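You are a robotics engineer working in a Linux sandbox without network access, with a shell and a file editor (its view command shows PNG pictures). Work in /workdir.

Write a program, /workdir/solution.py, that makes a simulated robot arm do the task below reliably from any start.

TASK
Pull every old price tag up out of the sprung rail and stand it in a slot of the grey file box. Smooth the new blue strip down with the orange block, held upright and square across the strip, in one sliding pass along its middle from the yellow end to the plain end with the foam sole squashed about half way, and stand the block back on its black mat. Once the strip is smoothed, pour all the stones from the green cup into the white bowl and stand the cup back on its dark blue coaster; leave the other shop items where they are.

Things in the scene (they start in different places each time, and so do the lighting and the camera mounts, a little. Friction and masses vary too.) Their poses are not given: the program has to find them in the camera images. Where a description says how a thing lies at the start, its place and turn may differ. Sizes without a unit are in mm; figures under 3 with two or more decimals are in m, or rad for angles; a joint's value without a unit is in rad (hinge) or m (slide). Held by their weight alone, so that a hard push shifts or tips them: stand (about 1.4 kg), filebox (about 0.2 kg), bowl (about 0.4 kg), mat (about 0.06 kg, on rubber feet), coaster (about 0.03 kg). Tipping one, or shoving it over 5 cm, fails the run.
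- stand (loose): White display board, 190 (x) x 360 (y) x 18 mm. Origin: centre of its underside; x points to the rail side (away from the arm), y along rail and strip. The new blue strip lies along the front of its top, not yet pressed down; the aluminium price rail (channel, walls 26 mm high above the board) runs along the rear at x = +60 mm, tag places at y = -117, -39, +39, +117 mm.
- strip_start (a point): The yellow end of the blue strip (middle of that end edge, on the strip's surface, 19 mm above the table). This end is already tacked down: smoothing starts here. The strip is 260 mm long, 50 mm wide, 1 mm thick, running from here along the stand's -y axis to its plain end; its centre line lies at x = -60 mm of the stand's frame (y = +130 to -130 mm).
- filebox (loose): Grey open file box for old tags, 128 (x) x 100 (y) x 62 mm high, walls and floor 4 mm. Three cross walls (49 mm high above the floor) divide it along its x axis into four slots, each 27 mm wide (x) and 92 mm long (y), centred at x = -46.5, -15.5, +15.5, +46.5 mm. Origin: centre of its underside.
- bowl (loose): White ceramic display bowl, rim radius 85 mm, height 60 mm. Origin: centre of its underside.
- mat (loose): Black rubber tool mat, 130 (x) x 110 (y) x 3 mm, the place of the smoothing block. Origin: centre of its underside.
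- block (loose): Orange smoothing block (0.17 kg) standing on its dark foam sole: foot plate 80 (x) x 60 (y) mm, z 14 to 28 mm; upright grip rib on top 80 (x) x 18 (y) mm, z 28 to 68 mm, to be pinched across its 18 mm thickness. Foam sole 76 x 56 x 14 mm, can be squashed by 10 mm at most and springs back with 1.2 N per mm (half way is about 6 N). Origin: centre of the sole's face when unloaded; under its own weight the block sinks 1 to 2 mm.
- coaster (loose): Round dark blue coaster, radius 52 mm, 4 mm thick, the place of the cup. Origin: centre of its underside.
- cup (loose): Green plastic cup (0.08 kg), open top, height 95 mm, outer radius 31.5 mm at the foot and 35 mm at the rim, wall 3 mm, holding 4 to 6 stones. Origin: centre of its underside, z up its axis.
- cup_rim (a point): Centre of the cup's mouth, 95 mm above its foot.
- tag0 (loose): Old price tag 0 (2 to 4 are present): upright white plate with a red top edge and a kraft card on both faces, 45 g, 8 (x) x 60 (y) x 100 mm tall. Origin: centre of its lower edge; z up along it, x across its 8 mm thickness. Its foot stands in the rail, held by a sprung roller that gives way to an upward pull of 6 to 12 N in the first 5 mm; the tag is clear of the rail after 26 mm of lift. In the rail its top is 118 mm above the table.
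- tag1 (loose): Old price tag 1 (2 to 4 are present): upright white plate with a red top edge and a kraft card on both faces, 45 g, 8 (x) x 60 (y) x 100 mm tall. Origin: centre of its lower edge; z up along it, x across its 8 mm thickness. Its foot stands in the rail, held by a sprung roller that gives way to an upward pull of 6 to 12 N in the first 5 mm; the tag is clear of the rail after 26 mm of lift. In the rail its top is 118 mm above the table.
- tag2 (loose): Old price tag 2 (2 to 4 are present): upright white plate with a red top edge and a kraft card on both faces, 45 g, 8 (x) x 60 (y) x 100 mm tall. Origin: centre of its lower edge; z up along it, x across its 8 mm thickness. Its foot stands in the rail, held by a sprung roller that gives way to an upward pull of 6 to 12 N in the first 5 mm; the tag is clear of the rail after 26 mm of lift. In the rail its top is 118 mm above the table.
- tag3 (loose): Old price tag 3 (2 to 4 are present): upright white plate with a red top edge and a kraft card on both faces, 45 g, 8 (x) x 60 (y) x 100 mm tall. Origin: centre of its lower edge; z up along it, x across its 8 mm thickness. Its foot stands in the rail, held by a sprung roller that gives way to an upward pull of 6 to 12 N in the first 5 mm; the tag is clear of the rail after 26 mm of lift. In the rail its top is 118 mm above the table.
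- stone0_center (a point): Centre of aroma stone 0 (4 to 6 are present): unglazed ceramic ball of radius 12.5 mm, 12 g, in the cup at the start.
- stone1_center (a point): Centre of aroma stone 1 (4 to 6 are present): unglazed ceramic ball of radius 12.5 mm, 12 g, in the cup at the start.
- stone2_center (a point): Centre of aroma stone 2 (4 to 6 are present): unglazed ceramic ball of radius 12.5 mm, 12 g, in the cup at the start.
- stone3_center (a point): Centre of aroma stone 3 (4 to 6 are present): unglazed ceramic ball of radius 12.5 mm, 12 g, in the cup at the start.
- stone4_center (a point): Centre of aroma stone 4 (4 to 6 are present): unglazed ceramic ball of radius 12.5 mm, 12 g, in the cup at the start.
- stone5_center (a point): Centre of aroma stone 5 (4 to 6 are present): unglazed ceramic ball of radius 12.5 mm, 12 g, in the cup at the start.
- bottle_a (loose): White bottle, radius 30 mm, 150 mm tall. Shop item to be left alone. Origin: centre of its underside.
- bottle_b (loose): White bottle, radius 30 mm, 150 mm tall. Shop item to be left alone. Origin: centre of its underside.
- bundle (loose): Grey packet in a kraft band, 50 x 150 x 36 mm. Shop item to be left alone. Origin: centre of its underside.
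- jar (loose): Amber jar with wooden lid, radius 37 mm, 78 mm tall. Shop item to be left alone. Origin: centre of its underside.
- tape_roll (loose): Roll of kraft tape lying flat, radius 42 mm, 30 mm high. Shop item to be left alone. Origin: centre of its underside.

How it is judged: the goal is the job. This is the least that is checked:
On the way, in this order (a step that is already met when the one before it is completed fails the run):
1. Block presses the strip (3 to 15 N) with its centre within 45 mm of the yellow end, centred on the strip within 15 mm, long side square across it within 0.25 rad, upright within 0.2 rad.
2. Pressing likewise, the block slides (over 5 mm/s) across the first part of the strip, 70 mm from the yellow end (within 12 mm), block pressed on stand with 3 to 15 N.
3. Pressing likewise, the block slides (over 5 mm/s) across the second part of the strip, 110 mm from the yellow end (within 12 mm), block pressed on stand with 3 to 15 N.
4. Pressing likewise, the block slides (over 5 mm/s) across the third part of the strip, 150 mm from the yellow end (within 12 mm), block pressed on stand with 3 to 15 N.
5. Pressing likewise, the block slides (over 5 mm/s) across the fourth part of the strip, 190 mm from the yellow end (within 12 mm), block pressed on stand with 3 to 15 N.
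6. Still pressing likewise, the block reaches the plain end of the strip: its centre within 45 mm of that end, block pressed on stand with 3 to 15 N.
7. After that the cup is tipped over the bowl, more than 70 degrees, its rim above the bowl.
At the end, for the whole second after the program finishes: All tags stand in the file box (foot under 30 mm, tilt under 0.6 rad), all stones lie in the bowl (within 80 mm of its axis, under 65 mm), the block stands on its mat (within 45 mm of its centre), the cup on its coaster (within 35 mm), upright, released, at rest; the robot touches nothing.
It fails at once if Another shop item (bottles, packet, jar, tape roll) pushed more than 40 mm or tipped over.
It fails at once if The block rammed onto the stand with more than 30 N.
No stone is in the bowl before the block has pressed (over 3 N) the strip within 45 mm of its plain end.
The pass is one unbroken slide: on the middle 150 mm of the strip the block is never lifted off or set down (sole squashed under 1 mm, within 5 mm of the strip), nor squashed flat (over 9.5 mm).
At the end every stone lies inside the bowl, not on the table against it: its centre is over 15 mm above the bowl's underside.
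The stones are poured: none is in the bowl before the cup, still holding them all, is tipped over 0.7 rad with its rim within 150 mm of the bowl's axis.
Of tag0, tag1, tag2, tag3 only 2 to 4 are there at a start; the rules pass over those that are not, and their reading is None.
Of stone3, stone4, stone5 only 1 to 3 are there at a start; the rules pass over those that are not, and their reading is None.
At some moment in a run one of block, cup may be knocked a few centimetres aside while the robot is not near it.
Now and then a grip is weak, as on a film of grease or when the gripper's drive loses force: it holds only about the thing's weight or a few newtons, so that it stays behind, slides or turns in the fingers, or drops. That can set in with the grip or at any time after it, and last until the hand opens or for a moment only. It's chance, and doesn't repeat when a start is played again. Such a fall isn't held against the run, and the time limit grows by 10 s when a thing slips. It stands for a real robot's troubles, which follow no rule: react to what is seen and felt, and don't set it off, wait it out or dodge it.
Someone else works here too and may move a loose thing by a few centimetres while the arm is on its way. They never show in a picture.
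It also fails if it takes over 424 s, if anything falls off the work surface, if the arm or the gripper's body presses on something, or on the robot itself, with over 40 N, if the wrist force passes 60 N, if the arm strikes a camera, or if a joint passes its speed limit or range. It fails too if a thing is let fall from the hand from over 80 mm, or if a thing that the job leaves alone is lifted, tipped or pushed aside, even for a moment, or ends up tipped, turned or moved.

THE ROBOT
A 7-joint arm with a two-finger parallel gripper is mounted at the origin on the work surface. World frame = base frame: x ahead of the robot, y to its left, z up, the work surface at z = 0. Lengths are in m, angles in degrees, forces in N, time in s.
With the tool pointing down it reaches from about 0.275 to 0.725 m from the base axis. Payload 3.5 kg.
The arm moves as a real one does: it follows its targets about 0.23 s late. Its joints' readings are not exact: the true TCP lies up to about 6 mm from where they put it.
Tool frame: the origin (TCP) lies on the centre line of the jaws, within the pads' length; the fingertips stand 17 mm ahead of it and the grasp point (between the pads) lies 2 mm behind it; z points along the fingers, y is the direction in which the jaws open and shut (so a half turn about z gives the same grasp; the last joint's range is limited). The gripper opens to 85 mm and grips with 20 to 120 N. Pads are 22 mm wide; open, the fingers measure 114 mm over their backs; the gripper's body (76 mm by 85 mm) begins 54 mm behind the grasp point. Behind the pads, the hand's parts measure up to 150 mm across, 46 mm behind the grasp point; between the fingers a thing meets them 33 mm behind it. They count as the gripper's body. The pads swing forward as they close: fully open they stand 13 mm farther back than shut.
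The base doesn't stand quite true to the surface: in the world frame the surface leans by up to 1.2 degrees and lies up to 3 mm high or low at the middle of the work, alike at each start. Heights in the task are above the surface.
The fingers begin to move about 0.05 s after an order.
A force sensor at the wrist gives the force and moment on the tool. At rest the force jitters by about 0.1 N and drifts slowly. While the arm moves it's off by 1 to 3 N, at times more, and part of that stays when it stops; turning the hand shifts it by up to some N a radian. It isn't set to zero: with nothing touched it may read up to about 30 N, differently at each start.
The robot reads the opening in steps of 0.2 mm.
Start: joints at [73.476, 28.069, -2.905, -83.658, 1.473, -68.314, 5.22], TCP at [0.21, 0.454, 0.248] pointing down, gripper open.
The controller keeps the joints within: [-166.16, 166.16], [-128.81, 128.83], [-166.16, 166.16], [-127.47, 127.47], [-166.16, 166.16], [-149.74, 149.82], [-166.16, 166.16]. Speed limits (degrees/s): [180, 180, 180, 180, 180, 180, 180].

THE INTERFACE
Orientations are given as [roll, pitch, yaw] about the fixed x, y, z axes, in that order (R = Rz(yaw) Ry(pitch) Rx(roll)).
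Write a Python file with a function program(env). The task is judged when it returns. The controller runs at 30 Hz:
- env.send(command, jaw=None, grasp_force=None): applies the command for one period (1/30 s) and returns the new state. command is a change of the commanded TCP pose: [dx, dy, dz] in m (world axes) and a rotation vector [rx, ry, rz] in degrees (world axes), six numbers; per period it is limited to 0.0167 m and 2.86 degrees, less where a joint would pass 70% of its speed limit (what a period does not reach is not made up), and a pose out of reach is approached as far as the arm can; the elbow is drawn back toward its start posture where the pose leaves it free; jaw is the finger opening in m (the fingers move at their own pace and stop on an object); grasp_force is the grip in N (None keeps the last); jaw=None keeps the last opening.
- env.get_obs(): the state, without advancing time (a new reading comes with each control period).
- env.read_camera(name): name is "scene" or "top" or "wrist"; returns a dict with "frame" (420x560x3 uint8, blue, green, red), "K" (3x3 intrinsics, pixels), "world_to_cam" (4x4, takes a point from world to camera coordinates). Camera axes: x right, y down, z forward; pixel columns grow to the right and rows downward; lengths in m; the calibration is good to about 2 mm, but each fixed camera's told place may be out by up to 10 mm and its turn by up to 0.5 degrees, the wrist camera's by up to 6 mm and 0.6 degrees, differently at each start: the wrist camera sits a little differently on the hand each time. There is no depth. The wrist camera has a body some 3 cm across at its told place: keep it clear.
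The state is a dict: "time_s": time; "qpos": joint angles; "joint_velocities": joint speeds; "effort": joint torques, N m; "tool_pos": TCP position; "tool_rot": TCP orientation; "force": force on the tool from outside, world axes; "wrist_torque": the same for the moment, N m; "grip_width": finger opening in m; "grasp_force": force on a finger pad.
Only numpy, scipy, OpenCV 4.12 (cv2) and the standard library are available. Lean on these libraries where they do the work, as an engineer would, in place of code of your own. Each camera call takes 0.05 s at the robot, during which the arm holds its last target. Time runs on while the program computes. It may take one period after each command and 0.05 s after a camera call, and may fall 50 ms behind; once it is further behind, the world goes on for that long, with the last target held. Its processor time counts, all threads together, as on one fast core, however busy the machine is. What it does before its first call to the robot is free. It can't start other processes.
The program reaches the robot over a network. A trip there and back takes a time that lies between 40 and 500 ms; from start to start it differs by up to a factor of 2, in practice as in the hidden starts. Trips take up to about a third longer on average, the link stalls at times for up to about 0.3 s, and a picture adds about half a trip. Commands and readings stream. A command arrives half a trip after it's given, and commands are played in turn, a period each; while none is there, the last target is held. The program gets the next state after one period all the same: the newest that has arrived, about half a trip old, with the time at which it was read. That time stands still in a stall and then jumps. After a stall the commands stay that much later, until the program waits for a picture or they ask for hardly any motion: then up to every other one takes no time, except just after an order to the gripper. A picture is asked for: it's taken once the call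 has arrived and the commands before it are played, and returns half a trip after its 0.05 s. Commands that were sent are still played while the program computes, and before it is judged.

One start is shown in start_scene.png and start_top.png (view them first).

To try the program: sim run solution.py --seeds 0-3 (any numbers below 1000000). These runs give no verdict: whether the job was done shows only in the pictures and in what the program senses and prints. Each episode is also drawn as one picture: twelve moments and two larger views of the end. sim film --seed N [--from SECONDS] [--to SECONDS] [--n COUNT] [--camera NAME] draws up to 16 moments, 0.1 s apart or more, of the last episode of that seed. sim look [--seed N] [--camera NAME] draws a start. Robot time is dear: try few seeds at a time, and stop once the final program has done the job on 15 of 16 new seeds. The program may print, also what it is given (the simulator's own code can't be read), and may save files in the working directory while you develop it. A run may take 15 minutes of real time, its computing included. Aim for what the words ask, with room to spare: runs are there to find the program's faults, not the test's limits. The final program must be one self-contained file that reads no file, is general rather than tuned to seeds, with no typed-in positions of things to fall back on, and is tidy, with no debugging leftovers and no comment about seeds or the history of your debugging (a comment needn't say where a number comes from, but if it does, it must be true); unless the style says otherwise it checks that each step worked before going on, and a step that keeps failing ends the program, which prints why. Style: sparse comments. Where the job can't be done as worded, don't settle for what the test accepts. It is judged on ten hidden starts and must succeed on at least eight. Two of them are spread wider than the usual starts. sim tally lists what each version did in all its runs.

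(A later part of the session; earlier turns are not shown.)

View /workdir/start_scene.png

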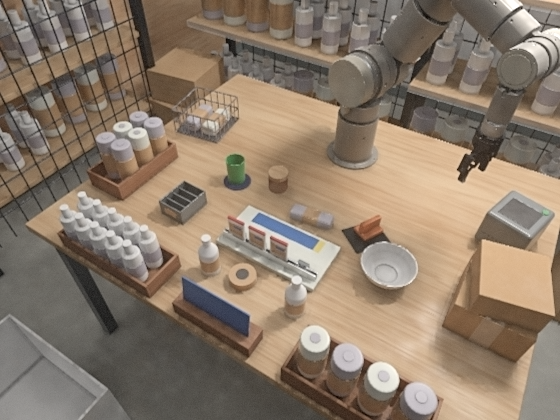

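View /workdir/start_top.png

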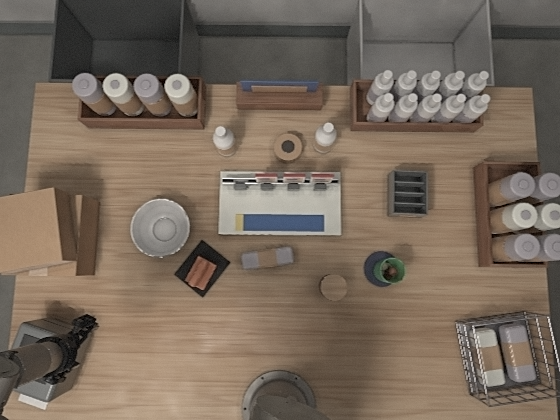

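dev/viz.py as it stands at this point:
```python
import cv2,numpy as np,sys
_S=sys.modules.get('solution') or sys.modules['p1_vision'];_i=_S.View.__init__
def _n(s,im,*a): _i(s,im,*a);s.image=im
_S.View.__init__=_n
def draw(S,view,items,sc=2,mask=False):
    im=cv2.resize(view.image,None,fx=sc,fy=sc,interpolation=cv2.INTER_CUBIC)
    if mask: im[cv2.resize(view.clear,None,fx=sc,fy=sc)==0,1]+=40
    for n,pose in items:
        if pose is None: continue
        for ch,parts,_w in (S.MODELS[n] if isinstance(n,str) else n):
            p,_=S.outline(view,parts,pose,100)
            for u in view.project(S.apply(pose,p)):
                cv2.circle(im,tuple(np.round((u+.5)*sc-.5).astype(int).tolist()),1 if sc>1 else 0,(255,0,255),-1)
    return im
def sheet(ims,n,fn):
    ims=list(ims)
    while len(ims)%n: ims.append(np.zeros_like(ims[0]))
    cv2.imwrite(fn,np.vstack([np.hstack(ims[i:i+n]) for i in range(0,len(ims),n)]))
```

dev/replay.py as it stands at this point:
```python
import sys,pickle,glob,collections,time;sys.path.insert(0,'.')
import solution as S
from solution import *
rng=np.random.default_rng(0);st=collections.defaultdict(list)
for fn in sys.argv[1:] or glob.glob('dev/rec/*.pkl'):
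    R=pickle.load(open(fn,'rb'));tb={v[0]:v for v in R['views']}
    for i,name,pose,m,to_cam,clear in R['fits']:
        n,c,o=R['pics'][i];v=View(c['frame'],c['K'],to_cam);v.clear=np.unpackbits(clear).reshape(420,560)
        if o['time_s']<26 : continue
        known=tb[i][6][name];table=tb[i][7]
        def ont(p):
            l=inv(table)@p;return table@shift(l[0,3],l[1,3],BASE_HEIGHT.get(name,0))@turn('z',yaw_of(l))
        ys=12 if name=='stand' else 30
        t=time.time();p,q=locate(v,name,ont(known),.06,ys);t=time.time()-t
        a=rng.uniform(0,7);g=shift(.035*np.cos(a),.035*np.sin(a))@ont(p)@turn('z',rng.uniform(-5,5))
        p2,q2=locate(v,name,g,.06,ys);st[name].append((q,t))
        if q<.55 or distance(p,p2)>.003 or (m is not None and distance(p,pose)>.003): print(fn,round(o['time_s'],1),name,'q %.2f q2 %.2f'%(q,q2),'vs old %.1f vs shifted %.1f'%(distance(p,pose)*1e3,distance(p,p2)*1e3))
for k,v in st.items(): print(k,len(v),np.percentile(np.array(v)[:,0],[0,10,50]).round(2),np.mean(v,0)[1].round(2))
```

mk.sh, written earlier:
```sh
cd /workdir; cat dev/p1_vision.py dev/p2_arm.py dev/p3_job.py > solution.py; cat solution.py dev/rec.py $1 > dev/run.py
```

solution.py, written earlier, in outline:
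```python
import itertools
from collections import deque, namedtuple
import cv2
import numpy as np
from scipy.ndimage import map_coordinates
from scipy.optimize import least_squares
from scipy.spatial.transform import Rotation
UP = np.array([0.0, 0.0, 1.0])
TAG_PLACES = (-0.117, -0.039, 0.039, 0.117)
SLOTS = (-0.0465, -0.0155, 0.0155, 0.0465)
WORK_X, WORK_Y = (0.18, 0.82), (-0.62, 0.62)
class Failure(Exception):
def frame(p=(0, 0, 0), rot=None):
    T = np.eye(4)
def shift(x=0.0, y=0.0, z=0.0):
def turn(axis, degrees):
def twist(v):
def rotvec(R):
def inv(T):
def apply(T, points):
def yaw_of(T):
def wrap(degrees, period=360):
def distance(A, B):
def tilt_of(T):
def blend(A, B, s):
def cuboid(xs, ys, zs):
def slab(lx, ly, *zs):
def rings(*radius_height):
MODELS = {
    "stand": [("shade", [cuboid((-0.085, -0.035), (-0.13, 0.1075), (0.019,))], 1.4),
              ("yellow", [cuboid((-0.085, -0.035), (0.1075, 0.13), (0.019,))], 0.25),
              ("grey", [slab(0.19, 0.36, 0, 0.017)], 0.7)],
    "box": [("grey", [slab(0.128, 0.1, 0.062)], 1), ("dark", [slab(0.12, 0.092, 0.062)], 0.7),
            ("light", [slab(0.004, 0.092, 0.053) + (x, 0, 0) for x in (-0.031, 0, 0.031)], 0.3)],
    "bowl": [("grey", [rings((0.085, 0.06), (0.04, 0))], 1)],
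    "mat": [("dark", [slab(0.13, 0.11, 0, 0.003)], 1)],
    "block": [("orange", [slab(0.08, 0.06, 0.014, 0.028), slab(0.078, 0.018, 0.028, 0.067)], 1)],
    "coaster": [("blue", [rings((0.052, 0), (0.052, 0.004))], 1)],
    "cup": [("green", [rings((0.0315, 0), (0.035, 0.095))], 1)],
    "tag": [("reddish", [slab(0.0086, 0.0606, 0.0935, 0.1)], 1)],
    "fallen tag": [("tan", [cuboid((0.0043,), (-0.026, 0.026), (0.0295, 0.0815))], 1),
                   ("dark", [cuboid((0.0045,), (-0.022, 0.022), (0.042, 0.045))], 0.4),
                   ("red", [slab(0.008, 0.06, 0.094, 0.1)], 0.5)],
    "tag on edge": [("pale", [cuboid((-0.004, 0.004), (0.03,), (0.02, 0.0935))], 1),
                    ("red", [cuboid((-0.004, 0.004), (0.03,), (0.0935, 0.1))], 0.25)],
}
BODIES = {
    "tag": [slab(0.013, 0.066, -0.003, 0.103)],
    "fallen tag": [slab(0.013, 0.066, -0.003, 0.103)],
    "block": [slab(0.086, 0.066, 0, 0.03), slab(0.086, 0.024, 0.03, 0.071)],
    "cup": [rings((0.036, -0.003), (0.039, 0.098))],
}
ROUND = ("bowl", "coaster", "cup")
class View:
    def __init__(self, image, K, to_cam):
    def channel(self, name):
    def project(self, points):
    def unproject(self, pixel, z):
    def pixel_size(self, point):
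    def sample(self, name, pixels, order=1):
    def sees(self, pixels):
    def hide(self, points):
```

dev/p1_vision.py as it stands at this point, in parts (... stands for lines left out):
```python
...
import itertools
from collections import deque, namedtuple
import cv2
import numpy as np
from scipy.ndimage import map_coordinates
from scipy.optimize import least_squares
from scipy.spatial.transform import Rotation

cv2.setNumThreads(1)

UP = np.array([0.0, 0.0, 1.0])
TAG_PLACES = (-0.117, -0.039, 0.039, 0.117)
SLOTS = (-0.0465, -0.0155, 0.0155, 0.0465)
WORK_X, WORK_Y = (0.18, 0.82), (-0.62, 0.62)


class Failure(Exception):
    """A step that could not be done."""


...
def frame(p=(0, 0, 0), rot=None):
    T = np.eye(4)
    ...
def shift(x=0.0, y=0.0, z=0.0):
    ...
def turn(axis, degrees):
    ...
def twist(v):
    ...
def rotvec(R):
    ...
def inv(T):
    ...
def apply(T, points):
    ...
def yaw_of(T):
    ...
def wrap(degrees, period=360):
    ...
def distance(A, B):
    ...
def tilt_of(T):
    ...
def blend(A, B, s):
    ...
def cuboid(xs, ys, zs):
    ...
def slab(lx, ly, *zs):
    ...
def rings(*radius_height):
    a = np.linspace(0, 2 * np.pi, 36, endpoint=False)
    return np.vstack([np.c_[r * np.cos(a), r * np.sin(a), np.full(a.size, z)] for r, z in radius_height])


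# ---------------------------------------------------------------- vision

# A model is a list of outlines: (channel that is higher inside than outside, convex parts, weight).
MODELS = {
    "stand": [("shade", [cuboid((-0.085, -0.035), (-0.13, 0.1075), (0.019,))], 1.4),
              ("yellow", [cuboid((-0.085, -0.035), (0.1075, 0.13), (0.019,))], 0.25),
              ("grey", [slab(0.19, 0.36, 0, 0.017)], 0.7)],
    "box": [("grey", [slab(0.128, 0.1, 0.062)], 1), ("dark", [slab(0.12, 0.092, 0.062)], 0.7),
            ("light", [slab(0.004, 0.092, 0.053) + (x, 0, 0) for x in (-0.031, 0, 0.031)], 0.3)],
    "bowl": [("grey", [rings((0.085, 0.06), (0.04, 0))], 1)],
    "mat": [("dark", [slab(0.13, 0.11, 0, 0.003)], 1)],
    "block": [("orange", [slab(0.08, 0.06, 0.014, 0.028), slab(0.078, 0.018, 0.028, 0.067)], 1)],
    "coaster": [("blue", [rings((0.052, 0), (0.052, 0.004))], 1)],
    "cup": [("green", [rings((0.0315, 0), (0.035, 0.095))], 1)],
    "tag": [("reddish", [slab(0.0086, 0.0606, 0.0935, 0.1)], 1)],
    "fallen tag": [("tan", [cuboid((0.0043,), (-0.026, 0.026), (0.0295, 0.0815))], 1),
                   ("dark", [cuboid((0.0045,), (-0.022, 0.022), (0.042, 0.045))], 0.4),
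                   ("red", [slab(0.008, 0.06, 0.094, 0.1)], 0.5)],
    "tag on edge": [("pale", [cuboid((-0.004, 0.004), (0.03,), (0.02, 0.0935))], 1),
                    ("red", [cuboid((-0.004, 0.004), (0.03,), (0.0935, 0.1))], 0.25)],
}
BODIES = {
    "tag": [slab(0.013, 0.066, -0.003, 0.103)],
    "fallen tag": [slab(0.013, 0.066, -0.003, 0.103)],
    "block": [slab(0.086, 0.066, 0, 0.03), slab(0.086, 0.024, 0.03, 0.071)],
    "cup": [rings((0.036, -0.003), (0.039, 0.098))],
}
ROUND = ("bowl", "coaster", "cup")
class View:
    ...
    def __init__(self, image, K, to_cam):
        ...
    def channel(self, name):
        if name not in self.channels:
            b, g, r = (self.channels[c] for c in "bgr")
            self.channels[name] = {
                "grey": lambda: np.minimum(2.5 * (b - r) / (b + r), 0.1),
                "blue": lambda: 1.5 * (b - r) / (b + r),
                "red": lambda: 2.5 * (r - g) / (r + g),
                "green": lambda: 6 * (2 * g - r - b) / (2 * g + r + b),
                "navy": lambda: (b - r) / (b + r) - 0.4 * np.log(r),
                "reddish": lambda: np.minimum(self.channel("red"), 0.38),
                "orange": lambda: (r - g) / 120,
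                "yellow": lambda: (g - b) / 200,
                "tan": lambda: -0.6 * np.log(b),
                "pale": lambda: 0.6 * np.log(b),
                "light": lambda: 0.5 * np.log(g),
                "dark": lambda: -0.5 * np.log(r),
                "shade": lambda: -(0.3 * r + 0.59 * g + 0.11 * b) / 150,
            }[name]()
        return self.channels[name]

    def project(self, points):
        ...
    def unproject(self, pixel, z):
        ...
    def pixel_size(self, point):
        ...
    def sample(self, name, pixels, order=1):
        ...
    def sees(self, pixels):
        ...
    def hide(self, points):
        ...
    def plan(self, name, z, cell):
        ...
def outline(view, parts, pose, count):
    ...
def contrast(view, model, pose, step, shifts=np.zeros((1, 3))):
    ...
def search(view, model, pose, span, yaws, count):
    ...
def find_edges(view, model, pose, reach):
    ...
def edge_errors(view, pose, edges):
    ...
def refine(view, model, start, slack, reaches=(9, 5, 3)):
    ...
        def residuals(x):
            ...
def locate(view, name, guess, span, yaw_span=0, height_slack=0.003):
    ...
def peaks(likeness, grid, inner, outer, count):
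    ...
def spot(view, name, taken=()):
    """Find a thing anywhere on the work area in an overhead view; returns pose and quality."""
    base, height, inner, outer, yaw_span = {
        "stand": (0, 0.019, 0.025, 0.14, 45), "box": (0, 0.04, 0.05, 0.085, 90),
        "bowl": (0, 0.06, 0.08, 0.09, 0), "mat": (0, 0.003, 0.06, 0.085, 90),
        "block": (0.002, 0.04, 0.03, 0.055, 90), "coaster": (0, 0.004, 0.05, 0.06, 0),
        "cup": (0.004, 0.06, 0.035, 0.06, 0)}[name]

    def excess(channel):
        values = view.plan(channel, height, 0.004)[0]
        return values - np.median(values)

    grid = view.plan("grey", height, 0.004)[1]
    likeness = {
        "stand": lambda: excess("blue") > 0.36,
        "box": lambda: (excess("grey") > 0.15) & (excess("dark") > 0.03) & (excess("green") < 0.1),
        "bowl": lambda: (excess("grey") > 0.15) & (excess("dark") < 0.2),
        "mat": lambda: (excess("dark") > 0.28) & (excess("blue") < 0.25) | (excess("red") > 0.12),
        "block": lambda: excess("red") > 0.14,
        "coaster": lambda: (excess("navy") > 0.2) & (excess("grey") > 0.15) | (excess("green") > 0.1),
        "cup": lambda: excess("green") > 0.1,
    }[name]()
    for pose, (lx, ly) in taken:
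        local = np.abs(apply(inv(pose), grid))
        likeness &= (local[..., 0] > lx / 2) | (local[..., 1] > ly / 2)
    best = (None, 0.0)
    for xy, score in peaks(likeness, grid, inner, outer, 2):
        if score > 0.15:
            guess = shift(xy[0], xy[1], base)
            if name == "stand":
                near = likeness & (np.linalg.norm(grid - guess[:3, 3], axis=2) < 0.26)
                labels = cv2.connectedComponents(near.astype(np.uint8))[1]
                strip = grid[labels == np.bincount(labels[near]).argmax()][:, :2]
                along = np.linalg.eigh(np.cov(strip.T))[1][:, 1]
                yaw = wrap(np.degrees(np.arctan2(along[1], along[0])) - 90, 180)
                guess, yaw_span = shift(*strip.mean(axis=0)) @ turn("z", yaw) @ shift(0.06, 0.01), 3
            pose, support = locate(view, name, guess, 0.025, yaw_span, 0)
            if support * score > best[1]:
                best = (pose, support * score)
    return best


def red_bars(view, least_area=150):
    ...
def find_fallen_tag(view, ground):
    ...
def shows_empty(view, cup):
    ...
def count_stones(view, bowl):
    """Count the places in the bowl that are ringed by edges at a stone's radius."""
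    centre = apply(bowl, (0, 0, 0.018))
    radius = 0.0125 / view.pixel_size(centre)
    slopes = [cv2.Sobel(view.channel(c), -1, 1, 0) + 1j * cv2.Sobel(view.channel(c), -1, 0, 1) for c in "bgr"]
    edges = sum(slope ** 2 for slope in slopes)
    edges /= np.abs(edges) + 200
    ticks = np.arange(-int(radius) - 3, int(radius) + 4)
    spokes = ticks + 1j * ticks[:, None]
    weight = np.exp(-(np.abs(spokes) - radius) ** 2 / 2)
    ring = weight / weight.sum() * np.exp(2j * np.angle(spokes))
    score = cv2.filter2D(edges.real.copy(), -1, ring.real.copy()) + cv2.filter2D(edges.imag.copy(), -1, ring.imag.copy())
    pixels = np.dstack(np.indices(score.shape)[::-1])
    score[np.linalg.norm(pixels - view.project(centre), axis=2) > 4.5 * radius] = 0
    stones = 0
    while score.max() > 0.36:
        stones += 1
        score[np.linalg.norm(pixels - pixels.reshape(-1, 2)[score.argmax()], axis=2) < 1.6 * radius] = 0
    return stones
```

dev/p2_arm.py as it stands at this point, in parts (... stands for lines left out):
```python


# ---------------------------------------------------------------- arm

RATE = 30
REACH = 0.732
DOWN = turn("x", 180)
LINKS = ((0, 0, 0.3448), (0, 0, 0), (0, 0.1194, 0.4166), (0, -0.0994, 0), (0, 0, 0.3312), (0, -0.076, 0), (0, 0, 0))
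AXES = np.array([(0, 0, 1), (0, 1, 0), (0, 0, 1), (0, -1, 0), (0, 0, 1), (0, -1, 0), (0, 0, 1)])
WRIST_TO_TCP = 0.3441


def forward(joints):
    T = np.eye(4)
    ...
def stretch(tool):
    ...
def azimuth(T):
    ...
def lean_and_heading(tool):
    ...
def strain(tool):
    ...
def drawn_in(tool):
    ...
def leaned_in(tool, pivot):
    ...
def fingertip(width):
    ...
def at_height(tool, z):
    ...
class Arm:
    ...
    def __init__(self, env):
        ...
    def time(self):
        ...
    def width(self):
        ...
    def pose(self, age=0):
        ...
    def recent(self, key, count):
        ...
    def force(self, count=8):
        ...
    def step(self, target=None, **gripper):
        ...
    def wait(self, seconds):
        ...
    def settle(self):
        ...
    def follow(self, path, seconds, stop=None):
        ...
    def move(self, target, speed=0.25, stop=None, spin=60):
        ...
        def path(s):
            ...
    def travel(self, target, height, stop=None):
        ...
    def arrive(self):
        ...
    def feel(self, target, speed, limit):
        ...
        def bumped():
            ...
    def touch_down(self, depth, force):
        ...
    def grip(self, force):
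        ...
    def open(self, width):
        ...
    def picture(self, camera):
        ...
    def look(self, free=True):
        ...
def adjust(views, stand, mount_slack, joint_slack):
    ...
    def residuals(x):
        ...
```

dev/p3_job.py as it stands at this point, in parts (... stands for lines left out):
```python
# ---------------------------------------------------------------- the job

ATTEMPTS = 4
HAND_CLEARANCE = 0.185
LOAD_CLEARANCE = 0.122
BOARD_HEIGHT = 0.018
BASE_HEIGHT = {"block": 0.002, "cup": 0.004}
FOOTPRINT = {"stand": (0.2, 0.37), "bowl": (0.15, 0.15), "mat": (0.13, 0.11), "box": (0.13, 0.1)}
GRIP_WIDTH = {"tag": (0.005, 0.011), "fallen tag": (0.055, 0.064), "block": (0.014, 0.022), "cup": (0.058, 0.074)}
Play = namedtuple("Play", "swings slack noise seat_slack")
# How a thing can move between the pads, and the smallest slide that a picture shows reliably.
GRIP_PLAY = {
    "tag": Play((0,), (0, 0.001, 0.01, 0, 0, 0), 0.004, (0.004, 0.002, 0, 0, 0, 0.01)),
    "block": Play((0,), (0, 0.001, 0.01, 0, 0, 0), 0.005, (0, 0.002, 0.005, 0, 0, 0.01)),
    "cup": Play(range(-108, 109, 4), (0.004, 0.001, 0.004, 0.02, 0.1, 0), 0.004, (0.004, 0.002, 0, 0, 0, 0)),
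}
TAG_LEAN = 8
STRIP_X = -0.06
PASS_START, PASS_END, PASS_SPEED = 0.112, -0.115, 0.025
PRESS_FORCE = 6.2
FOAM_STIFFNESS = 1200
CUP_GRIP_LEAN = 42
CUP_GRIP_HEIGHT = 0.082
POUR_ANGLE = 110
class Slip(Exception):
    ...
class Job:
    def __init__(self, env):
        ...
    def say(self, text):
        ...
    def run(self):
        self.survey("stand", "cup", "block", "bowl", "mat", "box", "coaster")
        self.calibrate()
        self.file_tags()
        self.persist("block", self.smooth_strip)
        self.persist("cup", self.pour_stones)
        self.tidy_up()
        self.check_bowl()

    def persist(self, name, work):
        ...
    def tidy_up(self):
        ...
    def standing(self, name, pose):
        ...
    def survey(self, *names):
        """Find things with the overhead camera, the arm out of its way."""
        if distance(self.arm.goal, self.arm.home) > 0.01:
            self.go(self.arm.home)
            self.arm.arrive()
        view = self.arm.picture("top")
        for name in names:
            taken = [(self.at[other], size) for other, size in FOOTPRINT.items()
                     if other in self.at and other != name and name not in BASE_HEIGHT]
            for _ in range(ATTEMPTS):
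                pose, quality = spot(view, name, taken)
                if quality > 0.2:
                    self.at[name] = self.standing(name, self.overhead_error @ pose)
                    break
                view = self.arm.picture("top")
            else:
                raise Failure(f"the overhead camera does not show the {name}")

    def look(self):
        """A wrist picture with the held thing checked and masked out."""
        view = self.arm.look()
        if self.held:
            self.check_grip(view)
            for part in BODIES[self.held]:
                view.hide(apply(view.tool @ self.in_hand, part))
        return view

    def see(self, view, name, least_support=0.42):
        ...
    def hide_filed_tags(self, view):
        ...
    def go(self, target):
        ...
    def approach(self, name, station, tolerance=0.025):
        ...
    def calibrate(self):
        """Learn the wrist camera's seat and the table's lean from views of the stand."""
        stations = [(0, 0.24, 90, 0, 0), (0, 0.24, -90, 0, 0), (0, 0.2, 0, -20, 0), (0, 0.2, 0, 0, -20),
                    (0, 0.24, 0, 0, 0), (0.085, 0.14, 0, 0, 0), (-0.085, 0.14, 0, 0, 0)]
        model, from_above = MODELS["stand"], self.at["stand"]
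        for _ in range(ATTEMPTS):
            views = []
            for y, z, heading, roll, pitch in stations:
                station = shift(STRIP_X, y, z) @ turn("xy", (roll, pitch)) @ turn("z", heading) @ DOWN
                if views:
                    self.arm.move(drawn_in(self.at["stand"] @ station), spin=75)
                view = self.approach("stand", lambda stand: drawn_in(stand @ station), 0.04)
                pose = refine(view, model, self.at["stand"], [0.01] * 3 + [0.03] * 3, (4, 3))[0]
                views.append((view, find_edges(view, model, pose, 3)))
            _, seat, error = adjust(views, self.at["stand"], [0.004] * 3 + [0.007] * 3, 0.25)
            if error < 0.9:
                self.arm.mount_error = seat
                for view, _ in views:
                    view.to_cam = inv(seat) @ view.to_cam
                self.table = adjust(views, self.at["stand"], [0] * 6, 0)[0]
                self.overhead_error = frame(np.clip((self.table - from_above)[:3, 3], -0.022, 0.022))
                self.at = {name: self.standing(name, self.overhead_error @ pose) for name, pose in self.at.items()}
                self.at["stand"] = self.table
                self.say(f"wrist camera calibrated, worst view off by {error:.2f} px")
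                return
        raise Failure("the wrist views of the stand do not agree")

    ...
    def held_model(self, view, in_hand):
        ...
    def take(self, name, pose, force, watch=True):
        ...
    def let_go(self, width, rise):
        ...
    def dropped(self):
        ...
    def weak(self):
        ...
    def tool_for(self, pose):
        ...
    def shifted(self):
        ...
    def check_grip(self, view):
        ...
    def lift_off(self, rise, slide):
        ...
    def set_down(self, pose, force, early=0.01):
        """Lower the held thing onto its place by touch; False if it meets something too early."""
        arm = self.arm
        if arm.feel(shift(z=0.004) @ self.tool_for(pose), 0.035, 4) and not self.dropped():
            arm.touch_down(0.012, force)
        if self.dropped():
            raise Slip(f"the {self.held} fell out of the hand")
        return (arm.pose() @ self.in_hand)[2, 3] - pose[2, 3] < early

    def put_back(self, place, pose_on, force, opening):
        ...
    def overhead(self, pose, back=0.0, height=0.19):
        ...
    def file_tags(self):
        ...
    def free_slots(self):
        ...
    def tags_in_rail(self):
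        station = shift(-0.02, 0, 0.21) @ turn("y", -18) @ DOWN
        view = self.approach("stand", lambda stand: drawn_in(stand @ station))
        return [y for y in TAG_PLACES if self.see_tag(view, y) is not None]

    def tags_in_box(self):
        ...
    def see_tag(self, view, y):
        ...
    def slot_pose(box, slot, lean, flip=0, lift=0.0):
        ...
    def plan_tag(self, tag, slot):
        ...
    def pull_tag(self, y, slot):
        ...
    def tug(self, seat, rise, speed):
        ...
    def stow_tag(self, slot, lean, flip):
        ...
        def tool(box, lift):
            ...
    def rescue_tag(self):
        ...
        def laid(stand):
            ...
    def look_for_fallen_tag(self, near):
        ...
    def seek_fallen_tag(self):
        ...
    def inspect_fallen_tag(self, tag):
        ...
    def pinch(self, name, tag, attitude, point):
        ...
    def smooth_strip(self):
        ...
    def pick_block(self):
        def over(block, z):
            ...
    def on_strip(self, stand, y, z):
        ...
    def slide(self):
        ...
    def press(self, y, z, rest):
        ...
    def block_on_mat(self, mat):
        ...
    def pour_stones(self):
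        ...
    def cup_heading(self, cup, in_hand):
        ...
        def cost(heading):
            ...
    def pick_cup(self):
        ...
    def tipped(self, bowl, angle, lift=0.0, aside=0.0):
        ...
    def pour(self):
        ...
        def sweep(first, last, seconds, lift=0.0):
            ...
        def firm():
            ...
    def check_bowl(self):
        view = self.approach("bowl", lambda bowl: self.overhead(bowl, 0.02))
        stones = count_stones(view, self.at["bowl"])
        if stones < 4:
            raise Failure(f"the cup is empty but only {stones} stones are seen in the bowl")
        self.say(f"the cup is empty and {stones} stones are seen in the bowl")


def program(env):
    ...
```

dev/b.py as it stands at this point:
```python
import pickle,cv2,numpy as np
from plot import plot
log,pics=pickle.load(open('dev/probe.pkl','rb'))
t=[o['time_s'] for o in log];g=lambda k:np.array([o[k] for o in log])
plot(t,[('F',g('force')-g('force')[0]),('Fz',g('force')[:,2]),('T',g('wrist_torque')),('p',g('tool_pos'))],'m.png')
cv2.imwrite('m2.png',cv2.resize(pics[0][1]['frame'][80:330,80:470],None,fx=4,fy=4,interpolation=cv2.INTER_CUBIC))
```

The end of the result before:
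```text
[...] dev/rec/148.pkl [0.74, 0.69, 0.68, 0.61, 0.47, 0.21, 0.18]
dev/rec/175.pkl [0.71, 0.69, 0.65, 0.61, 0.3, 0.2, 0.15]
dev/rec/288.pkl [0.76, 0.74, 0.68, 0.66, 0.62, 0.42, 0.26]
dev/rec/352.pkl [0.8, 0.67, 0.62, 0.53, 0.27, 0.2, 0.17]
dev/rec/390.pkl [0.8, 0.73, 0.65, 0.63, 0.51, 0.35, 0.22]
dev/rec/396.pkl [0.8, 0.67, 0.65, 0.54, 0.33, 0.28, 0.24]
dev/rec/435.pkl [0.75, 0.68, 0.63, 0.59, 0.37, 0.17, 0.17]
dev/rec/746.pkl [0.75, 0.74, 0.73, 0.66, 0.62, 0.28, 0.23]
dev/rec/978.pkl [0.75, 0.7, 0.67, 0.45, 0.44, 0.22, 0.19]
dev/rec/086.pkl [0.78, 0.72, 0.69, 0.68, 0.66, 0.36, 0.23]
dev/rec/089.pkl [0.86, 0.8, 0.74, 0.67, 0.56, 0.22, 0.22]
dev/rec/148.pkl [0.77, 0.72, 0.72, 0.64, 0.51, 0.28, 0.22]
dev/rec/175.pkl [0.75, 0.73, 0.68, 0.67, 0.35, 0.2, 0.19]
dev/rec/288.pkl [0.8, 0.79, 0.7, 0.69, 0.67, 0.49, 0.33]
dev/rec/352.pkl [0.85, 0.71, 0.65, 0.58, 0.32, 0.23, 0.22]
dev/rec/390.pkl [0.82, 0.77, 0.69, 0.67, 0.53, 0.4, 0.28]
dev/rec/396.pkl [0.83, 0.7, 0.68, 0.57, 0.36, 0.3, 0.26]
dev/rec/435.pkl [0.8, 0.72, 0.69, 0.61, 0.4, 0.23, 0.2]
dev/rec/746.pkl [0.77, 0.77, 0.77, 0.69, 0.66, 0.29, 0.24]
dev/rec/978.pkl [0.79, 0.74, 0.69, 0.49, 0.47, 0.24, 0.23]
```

```bash
cd /workdir; python3 - <<'E'
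s=open('dev/p1_vision.py').read().replace("np.abs(edges) + 200","np.abs(edges) + 500").replace("score.max() > 0.36","score.max() > 0.4");open('dev/p1_vision.py','w').write(s)
s=open('dev/p2_arm.py').read().replace("0.00012","CREEP / RATE").replace("int(depth / CREEP / RATE)","int(depth / CREEP * RATE)").replace("REACH = 0.732\n","REACH = 0.732\nCREEP = 0.0027\n");open('dev/p2_arm.py','w').write(s)
s=open('dev/p3_job.py').read()
s=s.replace('''        stations = [(0, 0.24, 90, 0, 0), (0, 0.24, -90, 0, 0), (0, 0.2, 0, -20, 0), (0, 0.2, 0, 0, -20),
''','''        pitch = -20 if np.linalg.norm(self.at["stand"][:2, 3]) > 0.55 else 20
        stations = [(0, 0.24, 90, 0, 0), (0, 0.24, -90, 0, 0), (0, 0.2, 0, -20, 0), (0, 0.2, 0, 0, pitch),
''')
s=s.replace('''        station = shift(-0.02, 0, 0.21) @ turn("y", -18) @ DOWN
        view = self.approach("stand", lambda stand: drawn_in(stand @ station))''','''        view = self.approach("stand", lambda stand: leaned_in(stand @ shift(0.02, 0, 0.26) @ DOWN, apply(stand, (0.06, 0, 0.1))))''')
s=s.replace('f"the cup is empty and {stones} stones','f"the cup is empty and about {stones} stones')
s=s.replace("shift(z=0.004) @ self.tool_for(pose), 0.035, 4)","shift(z=0.0035) @ self.tool_for(pose), 0.035, 4)").replace("arm.touch_down(0.012, force)","arm.touch_down(0.01, force)")
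open('dev/p3_job.py','w').write(s)
E
sh dev/mk.sh; mkdir -p dev/looks; time (for s in $(seq 100 259); do f=$(sim look --seed $s --camera top | sed 's/picture: //'); mv $f dev/looks/$s.png; done)
cat > dev/scan.py <<'E'
import sys,pickle,glob;sys.path.insert(0,'.')
from solution import *
from viz import *
c=pickle.load(open('dev/probe.pkl','rb'))[1][0][1];out={}
for s in range(100,260):
    v=View(cv2.imread(f'dev/looks/{s}.png'),c['K'],c['world_to_cam']);at={};q={}
    for n in ("stand", "cup", "block", "bowl", "mat", "box", "coaster"):
        p,q[n]=spot(v,n,[(at[o],z) for o,z in FOOTPRINT.items() if o in at and n not in BASE_HEIGHT])
        if p is not None: at[n]=p
    out[s]=at
    if min(q.values())<.38 or distance(at['cup'],at['coaster'])>.03 or distance(at['mat'],at['block'])>.04: print(s,{k:round(float(x),2) for k,x in q.items()})
pickle.dump(out,open('dev/scan.pk','wb'))
def ext(name,f):
    v=sorted((round(float(f(a)),3),s) for s,a in out.items() if len(a)==7);print(name,v[:3],v[-3:])
for n in ('stand','box','bowl','cup','block'):
    ext(n+' x',lambda a:a[n][0,3]);ext(n+' y',lambda a:a[n][1,3]);ext(n+' r',lambda a:np.linalg.norm(a[n][:2,3]))
for n in('stand','box','block'): ext(n+' yaw',lambda a:wrap(yaw_of(a[n]),180))
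ext('tag r',lambda a:max(np.linalg.norm(apply(a['stand'],(.06,y,0))[:2]) for y in TAG_PLACES))
for m,n in(('cup','box'),('cup','bowl'),('block','box'),('block','bowl')):ext(m+n,lambda a:distance(a[m],a[n]))
E
python3 dev/scan.py
```

```text
106 {'stand': 0.83, 'cup': 0.76, 'block': 0.33, 'bowl': 1.0, 'mat': 0.46, 'box': 0.21, 'coaster': 0.4}
125 {'stand': 0.9, 'cup': 0.61, 'block': 0.89, 'bowl': 1.0, 'mat': 0.94, 'box': 0.74, 'coaster': 0.36}
133 {'stand': 0.8, 'cup': 0.6, 'block': 0.99, 'bowl': 0.87, 'mat': 0.77, 'box': 0.73, 'coaster': 0.36}
134 {'stand': 0.89, 'cup': 0.83, 'block': 0.99, 'bowl': 1.0, 'mat': 0.94, 'box': 0.79, 'coaster': 0.36}
138 {'stand': 0.87, 'cup': 0.8, 'block': 0.97, 'bowl': 1.0, 'mat': 0.93, 'box': 0.76, 'coaster': 0.33}
160 {'stand': 0.91, 'cup': 0.85, 'block': 0.93, 'bowl': 1.0, 'mat': 0.94, 'box': 0.87, 'coaster': 0.36}
165 {'stand': 0.88, 'cup': 0.78, 'block': 0.74, 'bowl': 1.0, 'mat': 0.89, 'box': 0.86, 'coaster': 0.36}
173 {'stand': 0.81, 'cup': 0.74, 'block': 1.0, 'bowl': 0.95, 'mat': 0.96, 'box': 0.78, 'coaster': 0.14}
177 {'stand': 0.89, 'cup': 0.76, 'block': 0.51, 'bowl': 1.0, 'mat': 0.3, 'box': 0.85, 'coaster': 0.45}
183 {'stand': 0.84, 'cup': 0.96, 'block': 0.87, 'bowl': 0.69, 'mat': 0.75, 'box': 0.83, 'coaster': 0.36}
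193 {'stand': 0.84, 'cup': 0.75, 'block': 0.84, 'bowl': 1.0, 'mat': 0.79, 'box': 0.77, 'coaster': 0.3}
206 {'stand': 0.84, 'cup': 0.85, 'block': 1.0, 'bowl': 1.0, 'mat': 0.83, 'box': 0.77, 'coaster': 0.38}
212 {'stand': 0.95, 'cup': 0.87, 'block': 0.85, 'bowl': 1.0, 'mat': 0.88, 'box': 0.79, 'coaster': 0.36}
214 {'stand': 0.88, 'cup': 0.96, 'block': 0.88, 'bowl': 1.0, 'mat': 0.88, 'box': 0.71, 'coaster': 0.34}
217 {'stand': 0.94, 'cup': 0.74, 'block': 0.95, 'bowl': 1.0, 'mat': 0.93, 'box': 0.86, 'coaster': 0.17}
227 {'stand': 0.95, 'cup': 0.67, 'block': 0.92, 'bowl': 1.0, 'mat': 0.95, 'box': 0.88, 'coaster': 0.36}
244 {'stand': 0.95, 'cup': 0.73, 'block': 0.9, 'bowl': 0.98, 'mat': 0.8, 'box': 0.8, 'coaster': 0.35}
stand x [(0.443, 161), (0.451, 204), (0.46, 224)] [(0.657, 239), (0.659, 175), (0.662, 236)]
stand y [(-0.148, 177), (-0.147, 101), (-0.143, 129)] [(0.109, 186), (0.124, 109), (0.136, 250)]
stand r [(0.443, 161), (0.452, 204), (0.464, 224)] [(0.662, 128), (0.662, 236), (0.664, 239)]
box x [(0.23, 106), (0.471, 252), (0.48, 257)] [(0.675, 242), (0.691, 236), (0.693, 165)]
box y [(-0.558, 106), (-0.486, 237), (-0.482, 232)] [(0.428, 166), (0.449, 109), (0.453, 121)]
box r [(0.567, 133), (0.57, 107), (0.572, 180)] [(0.737, 217), (0.738, 236), (0.745, 109)]
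bowl x [(0.463, 214), (0.469, 204), (0.471, 209)] [(0.668, 237), (0.672, 199), (0.679, 140)]
bowl y [(-0.479, 189), (-0.47, 231), (-0.459, 119)] [(0.406, 144), (0.41, 114), (0.432, 146)]
bowl r [(0.528, 182), (0.528, 253), (0.55, 155)] [(0.741, 225), (0.742, 101), (0.755, 189)]
cup x [(0.286, 133), (0.295, 161), (0.307, 135)] [(0.478, 163), (0.48, 199), (0.488, 165)]
cup y [(-0.427, 108), (-0.422, 187), (-0.419, 149)] [(0.409, 153), (0.414, 234), (0.419, 155)]
cup r [(0.408, 133), (0.43, 161), (0.432, 167)] [(0.608, 234), (0.615, 115), (0.629, 165)]
block x [(0.288, 166), (0.288, 182), (0.292, 129)] [(0.491, 187), (0.494, 171), (0.513, 238)]
block y [(-0.434, 133), (-0.433, 199), (-0.423, 113)] [(0.418, 225), (0.419, 240), (0.428, 109)]
block r [(0.426, 245), (0.43, 248), (0.432, 146)] [(0.632, 238), (0.633, 133), (0.636, 225)]
stand yaw [(-9.519, 112), (-9.315, 139), (-8.804, 249)] [(8.424, 135), (8.649, 116), (9.146, 219)]
box yaw [(-80.741, 106), (-18.51, 160), (-18.147, 214)] [(16.675, 107), (16.711, 111), (16.896, 180)]
block yaw [(-87.247, 161), (-85.019, 182), (-84.66, 131)] [(85.758, 106), (88.17, 123), (89.6, 210)]
tag r [(0.526, 161), (0.541, 204), (0.552, 124)] [(0.745, 239), (0.747, 175), (0.758, 250)]
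cupbox [(0.143, 257), (0.147, 107), (0.148, 229)] [(0.827, 253), (0.842, 149), (0.878, 211)]
cupbowl [(0.146, 177), (0.147, 247), (0.15, 200)] [(0.84, 165), (0.845, 254), (0.852, 207)]
blockbox [(0.161, 133), (0.167, 199), (0.168, 171)] [(0.844, 227), (0.851, 232), (0.905, 106)]
blockbowl [(0.136, 250), (0.147, 178), (0.151, 259)] [(0.841, 201), (0.863, 240), (0.867, 109)]

real	8m36.942s
user	0m5.826s
sys	0m1.766s
```

```bash
cd /workdir; cat > dev/t11.py <<'E'
import sys,pickle,glob;sys.path.insert(0,'.')
from solution import *
from viz import *
c=pickle.load(open('dev/probe.pkl','rb'))[1][0][1];out=pickle.load(open('dev/scan.pk','rb'));ims=[]
for s in map(int,sys.argv[1:]):
    v=View(cv2.imread(f'dev/looks/{s}.png'),c['K'],c['world_to_cam']);im=draw(sys.modules['solution'],v,out[s].items(),2)[180:720,100:1060];cv2.putText(im,str(s),(5,30),0,1,(0,255,255),2);ims.append(im)
sheet(ims,2,'m.png')
E
python3 dev/t11.py 106 173 217 177 189 250
```

View /workdir/m.png

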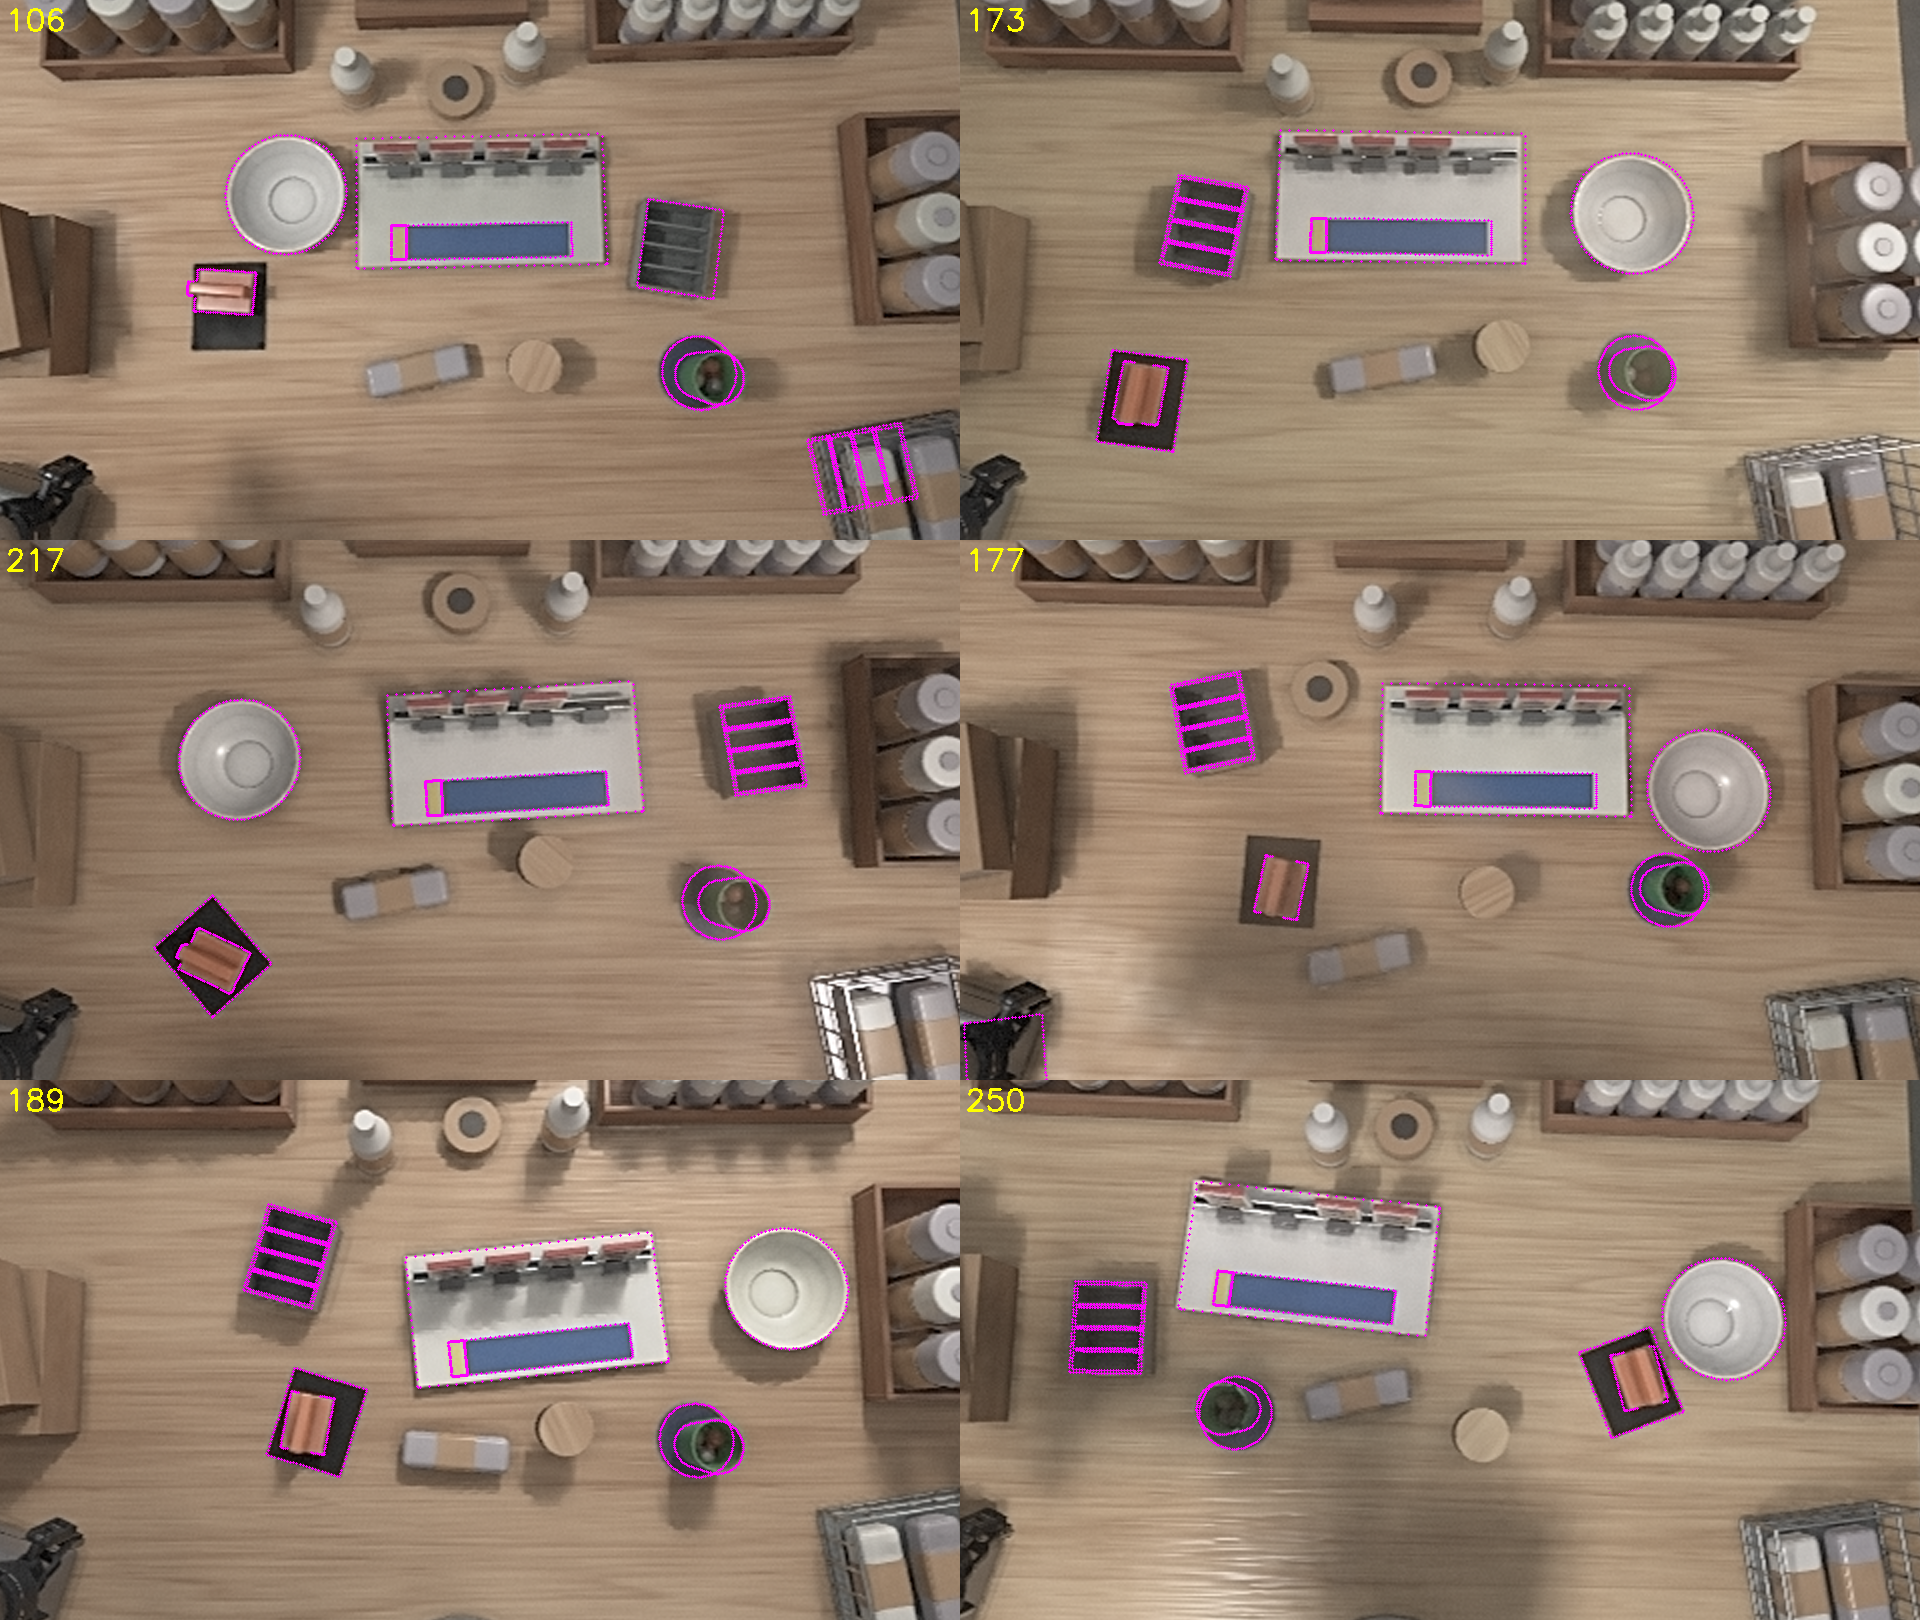

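```bash
cd /workdir; python3 - <<'E'
s=open('dev/p1_vision.py').read()
s=s.replace('"coaster": [("blue"','"coaster": [("grey"')
s=s.replace('''                "navy": lambda: (b - r) / (b + r) - 0.4 * np.log(r),
''','')
a=s.index('    base, height, inner, outer, yaw_span');b=s.index('    def excess')
s=s[:a]+'''    height, inner, outer, yaw_span = {
        "stand": (0.019, 0.025, 0.14, 0), "box": (0.04, 0.05, 0.085, 90), "bowl": (0.06, 0.08, 0.09, 0),
        "block": (0.04, 0.03, 0.055, 90), "cup": (0.06, 0.035, 0.06, 0)}[name]

'''+s[b:]
import re
s=re.sub(r'        "(mat|coaster)": lambda: \(excess.*\n','',s)
s=s.replace('(excess("dark") > 0.03)','(excess("dark") > -0.08)').replace('excess("red") > 0.14','excess("red") > 0.11')
s=s.replace("shift(xy[0], xy[1], base)","shift(*xy)").replace("inner, outer, 2)","inner, outer, 3)")
s=s.replace("WORK_X, WORK_Y = (0.18, 0.82), (-0.62, 0.62)","WORK_X, WORK_Y = (0.2, 0.82), (-0.6, 0.6)")
open('dev/p1_vision.py','w').write(s)
s=open('dev/p3_job.py').read()
s=s.replace('self.survey("stand", "cup", "block", "bowl", "mat", "box", "coaster")','self.survey("stand", "cup", "block", "mat", "coaster", "bowl", "box")')
a=s.index('        for name in names:');b=s.index('    def look(self)')
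s=s[:a]+'''        for name in names:
            for _ in range(ATTEMPTS):
                pose = self.find_from_above(view, name)
                if pose is not None:
                    self.at[name] = self.standing(name, self.overhead_error @ pose)
                    break
                view = self.arm.picture("top")
            else:
                raise Failure(f"the overhead camera does not show the {name}")

    def find_from_above(self, view, name):
        if name in PLACE_OF:
            near = inv(self.overhead_error) @ self.at.get(name, self.at[PLACE_OF[name]])
            pose, support = locate(view, name, shift(*near[:2, 3]), 0.06, 90, 0)
            return pose if support > 0.35 else None
        taken = [(inv(self.overhead_error) @ self.at[other], size) for other, size in FOOTPRINT.items()
                 if other in self.at and other != name and name not in BASE_HEIGHT]
        pose, quality = spot(view, name, taken)
        return pose if quality > 0.2 else None

'''+s[b:]
s=s.replace('FOOTPRINT = {','PLACE_OF = {"mat": "block", "coaster": "cup"}\nFOOTPRINT = {')
open('dev/p3_job.py','w').write(s)
s=open('dev/scan.py').read()
s=s.replace('''("stand", "cup", "block", "bowl", "mat", "box", "coaster")''','''("stand", "cup", "block", "mat", "coaster", "bowl", "box")''').replace("p,q[n]=spot(","p,q[n]=locate(v,n,shift(*at[PLACE_OF[n]][:2,3]),.06,90,0) if n in PLACE_OF else spot(").replace("<.38","<.5")
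open('dev/scan.py','w').write(s)
E
sh dev/mk.sh; python3 dev/scan.py | head -24; python3 dev/replay.py | grep -v -e " stand q 0.9" | tail -30
```

```text
dev/rec/396.pkl 146.4 box q 0.51 q2 0.50 vs old 1.6 vs shifted 0.1
dev/rec/396.pkl 151.7 box q 0.52 q2 0.50 vs old 0.5 vs shifted 0.3
dev/rec/396.pkl 266.5 coaster q 0.45 q2 0.42 vs old 12.7 vs shifted 0.1
dev/rec/396.pkl 267.2 coaster q 0.42 q2 0.42 vs old 12.7 vs shifted 0.2
dev/rec/175.pkl 139.8 box q 0.93 q2 0.93 vs old 0.0 vs shifted 31.0
dev/rec/175.pkl 142.5 box q 0.53 q2 0.50 vs old 0.0 vs shifted 9.2
dev/rec/148.pkl 214.9 cup q 0.95 q2 0.67 vs old 2.8 vs shifted 3.2
stand 78 [0.57 0.72 0.98] 0.16
box 82 [0.51 0.69 0.87] 0.22
block 29 [0.89 0.93 0.96] 0.07
mat 16 [0.95 0.99 1.  ] 0.06
cup 36 [0.7  0.82 0.96] 0.02
bowl 24 [0.6 0.8 1. ] 0.02
coaster 18 [0.42 0.54 0.75] 0.02
Traceback (most recent call last):
  File "/workdir/dev/scan.py", line 8, in <module>
    p,q[n]=locate(v,n,shift(*at[PLACE_OF[n]][:2,3]),.06,90,0) if n in PLACE_OF else spot(v,n,[(at[o],z) for o,z in FOOTPRINT.items() if o in at and n not in BASE_HEIGHT])
                             ~~^^^^^^^^^^^^^
KeyError: 'block'
```

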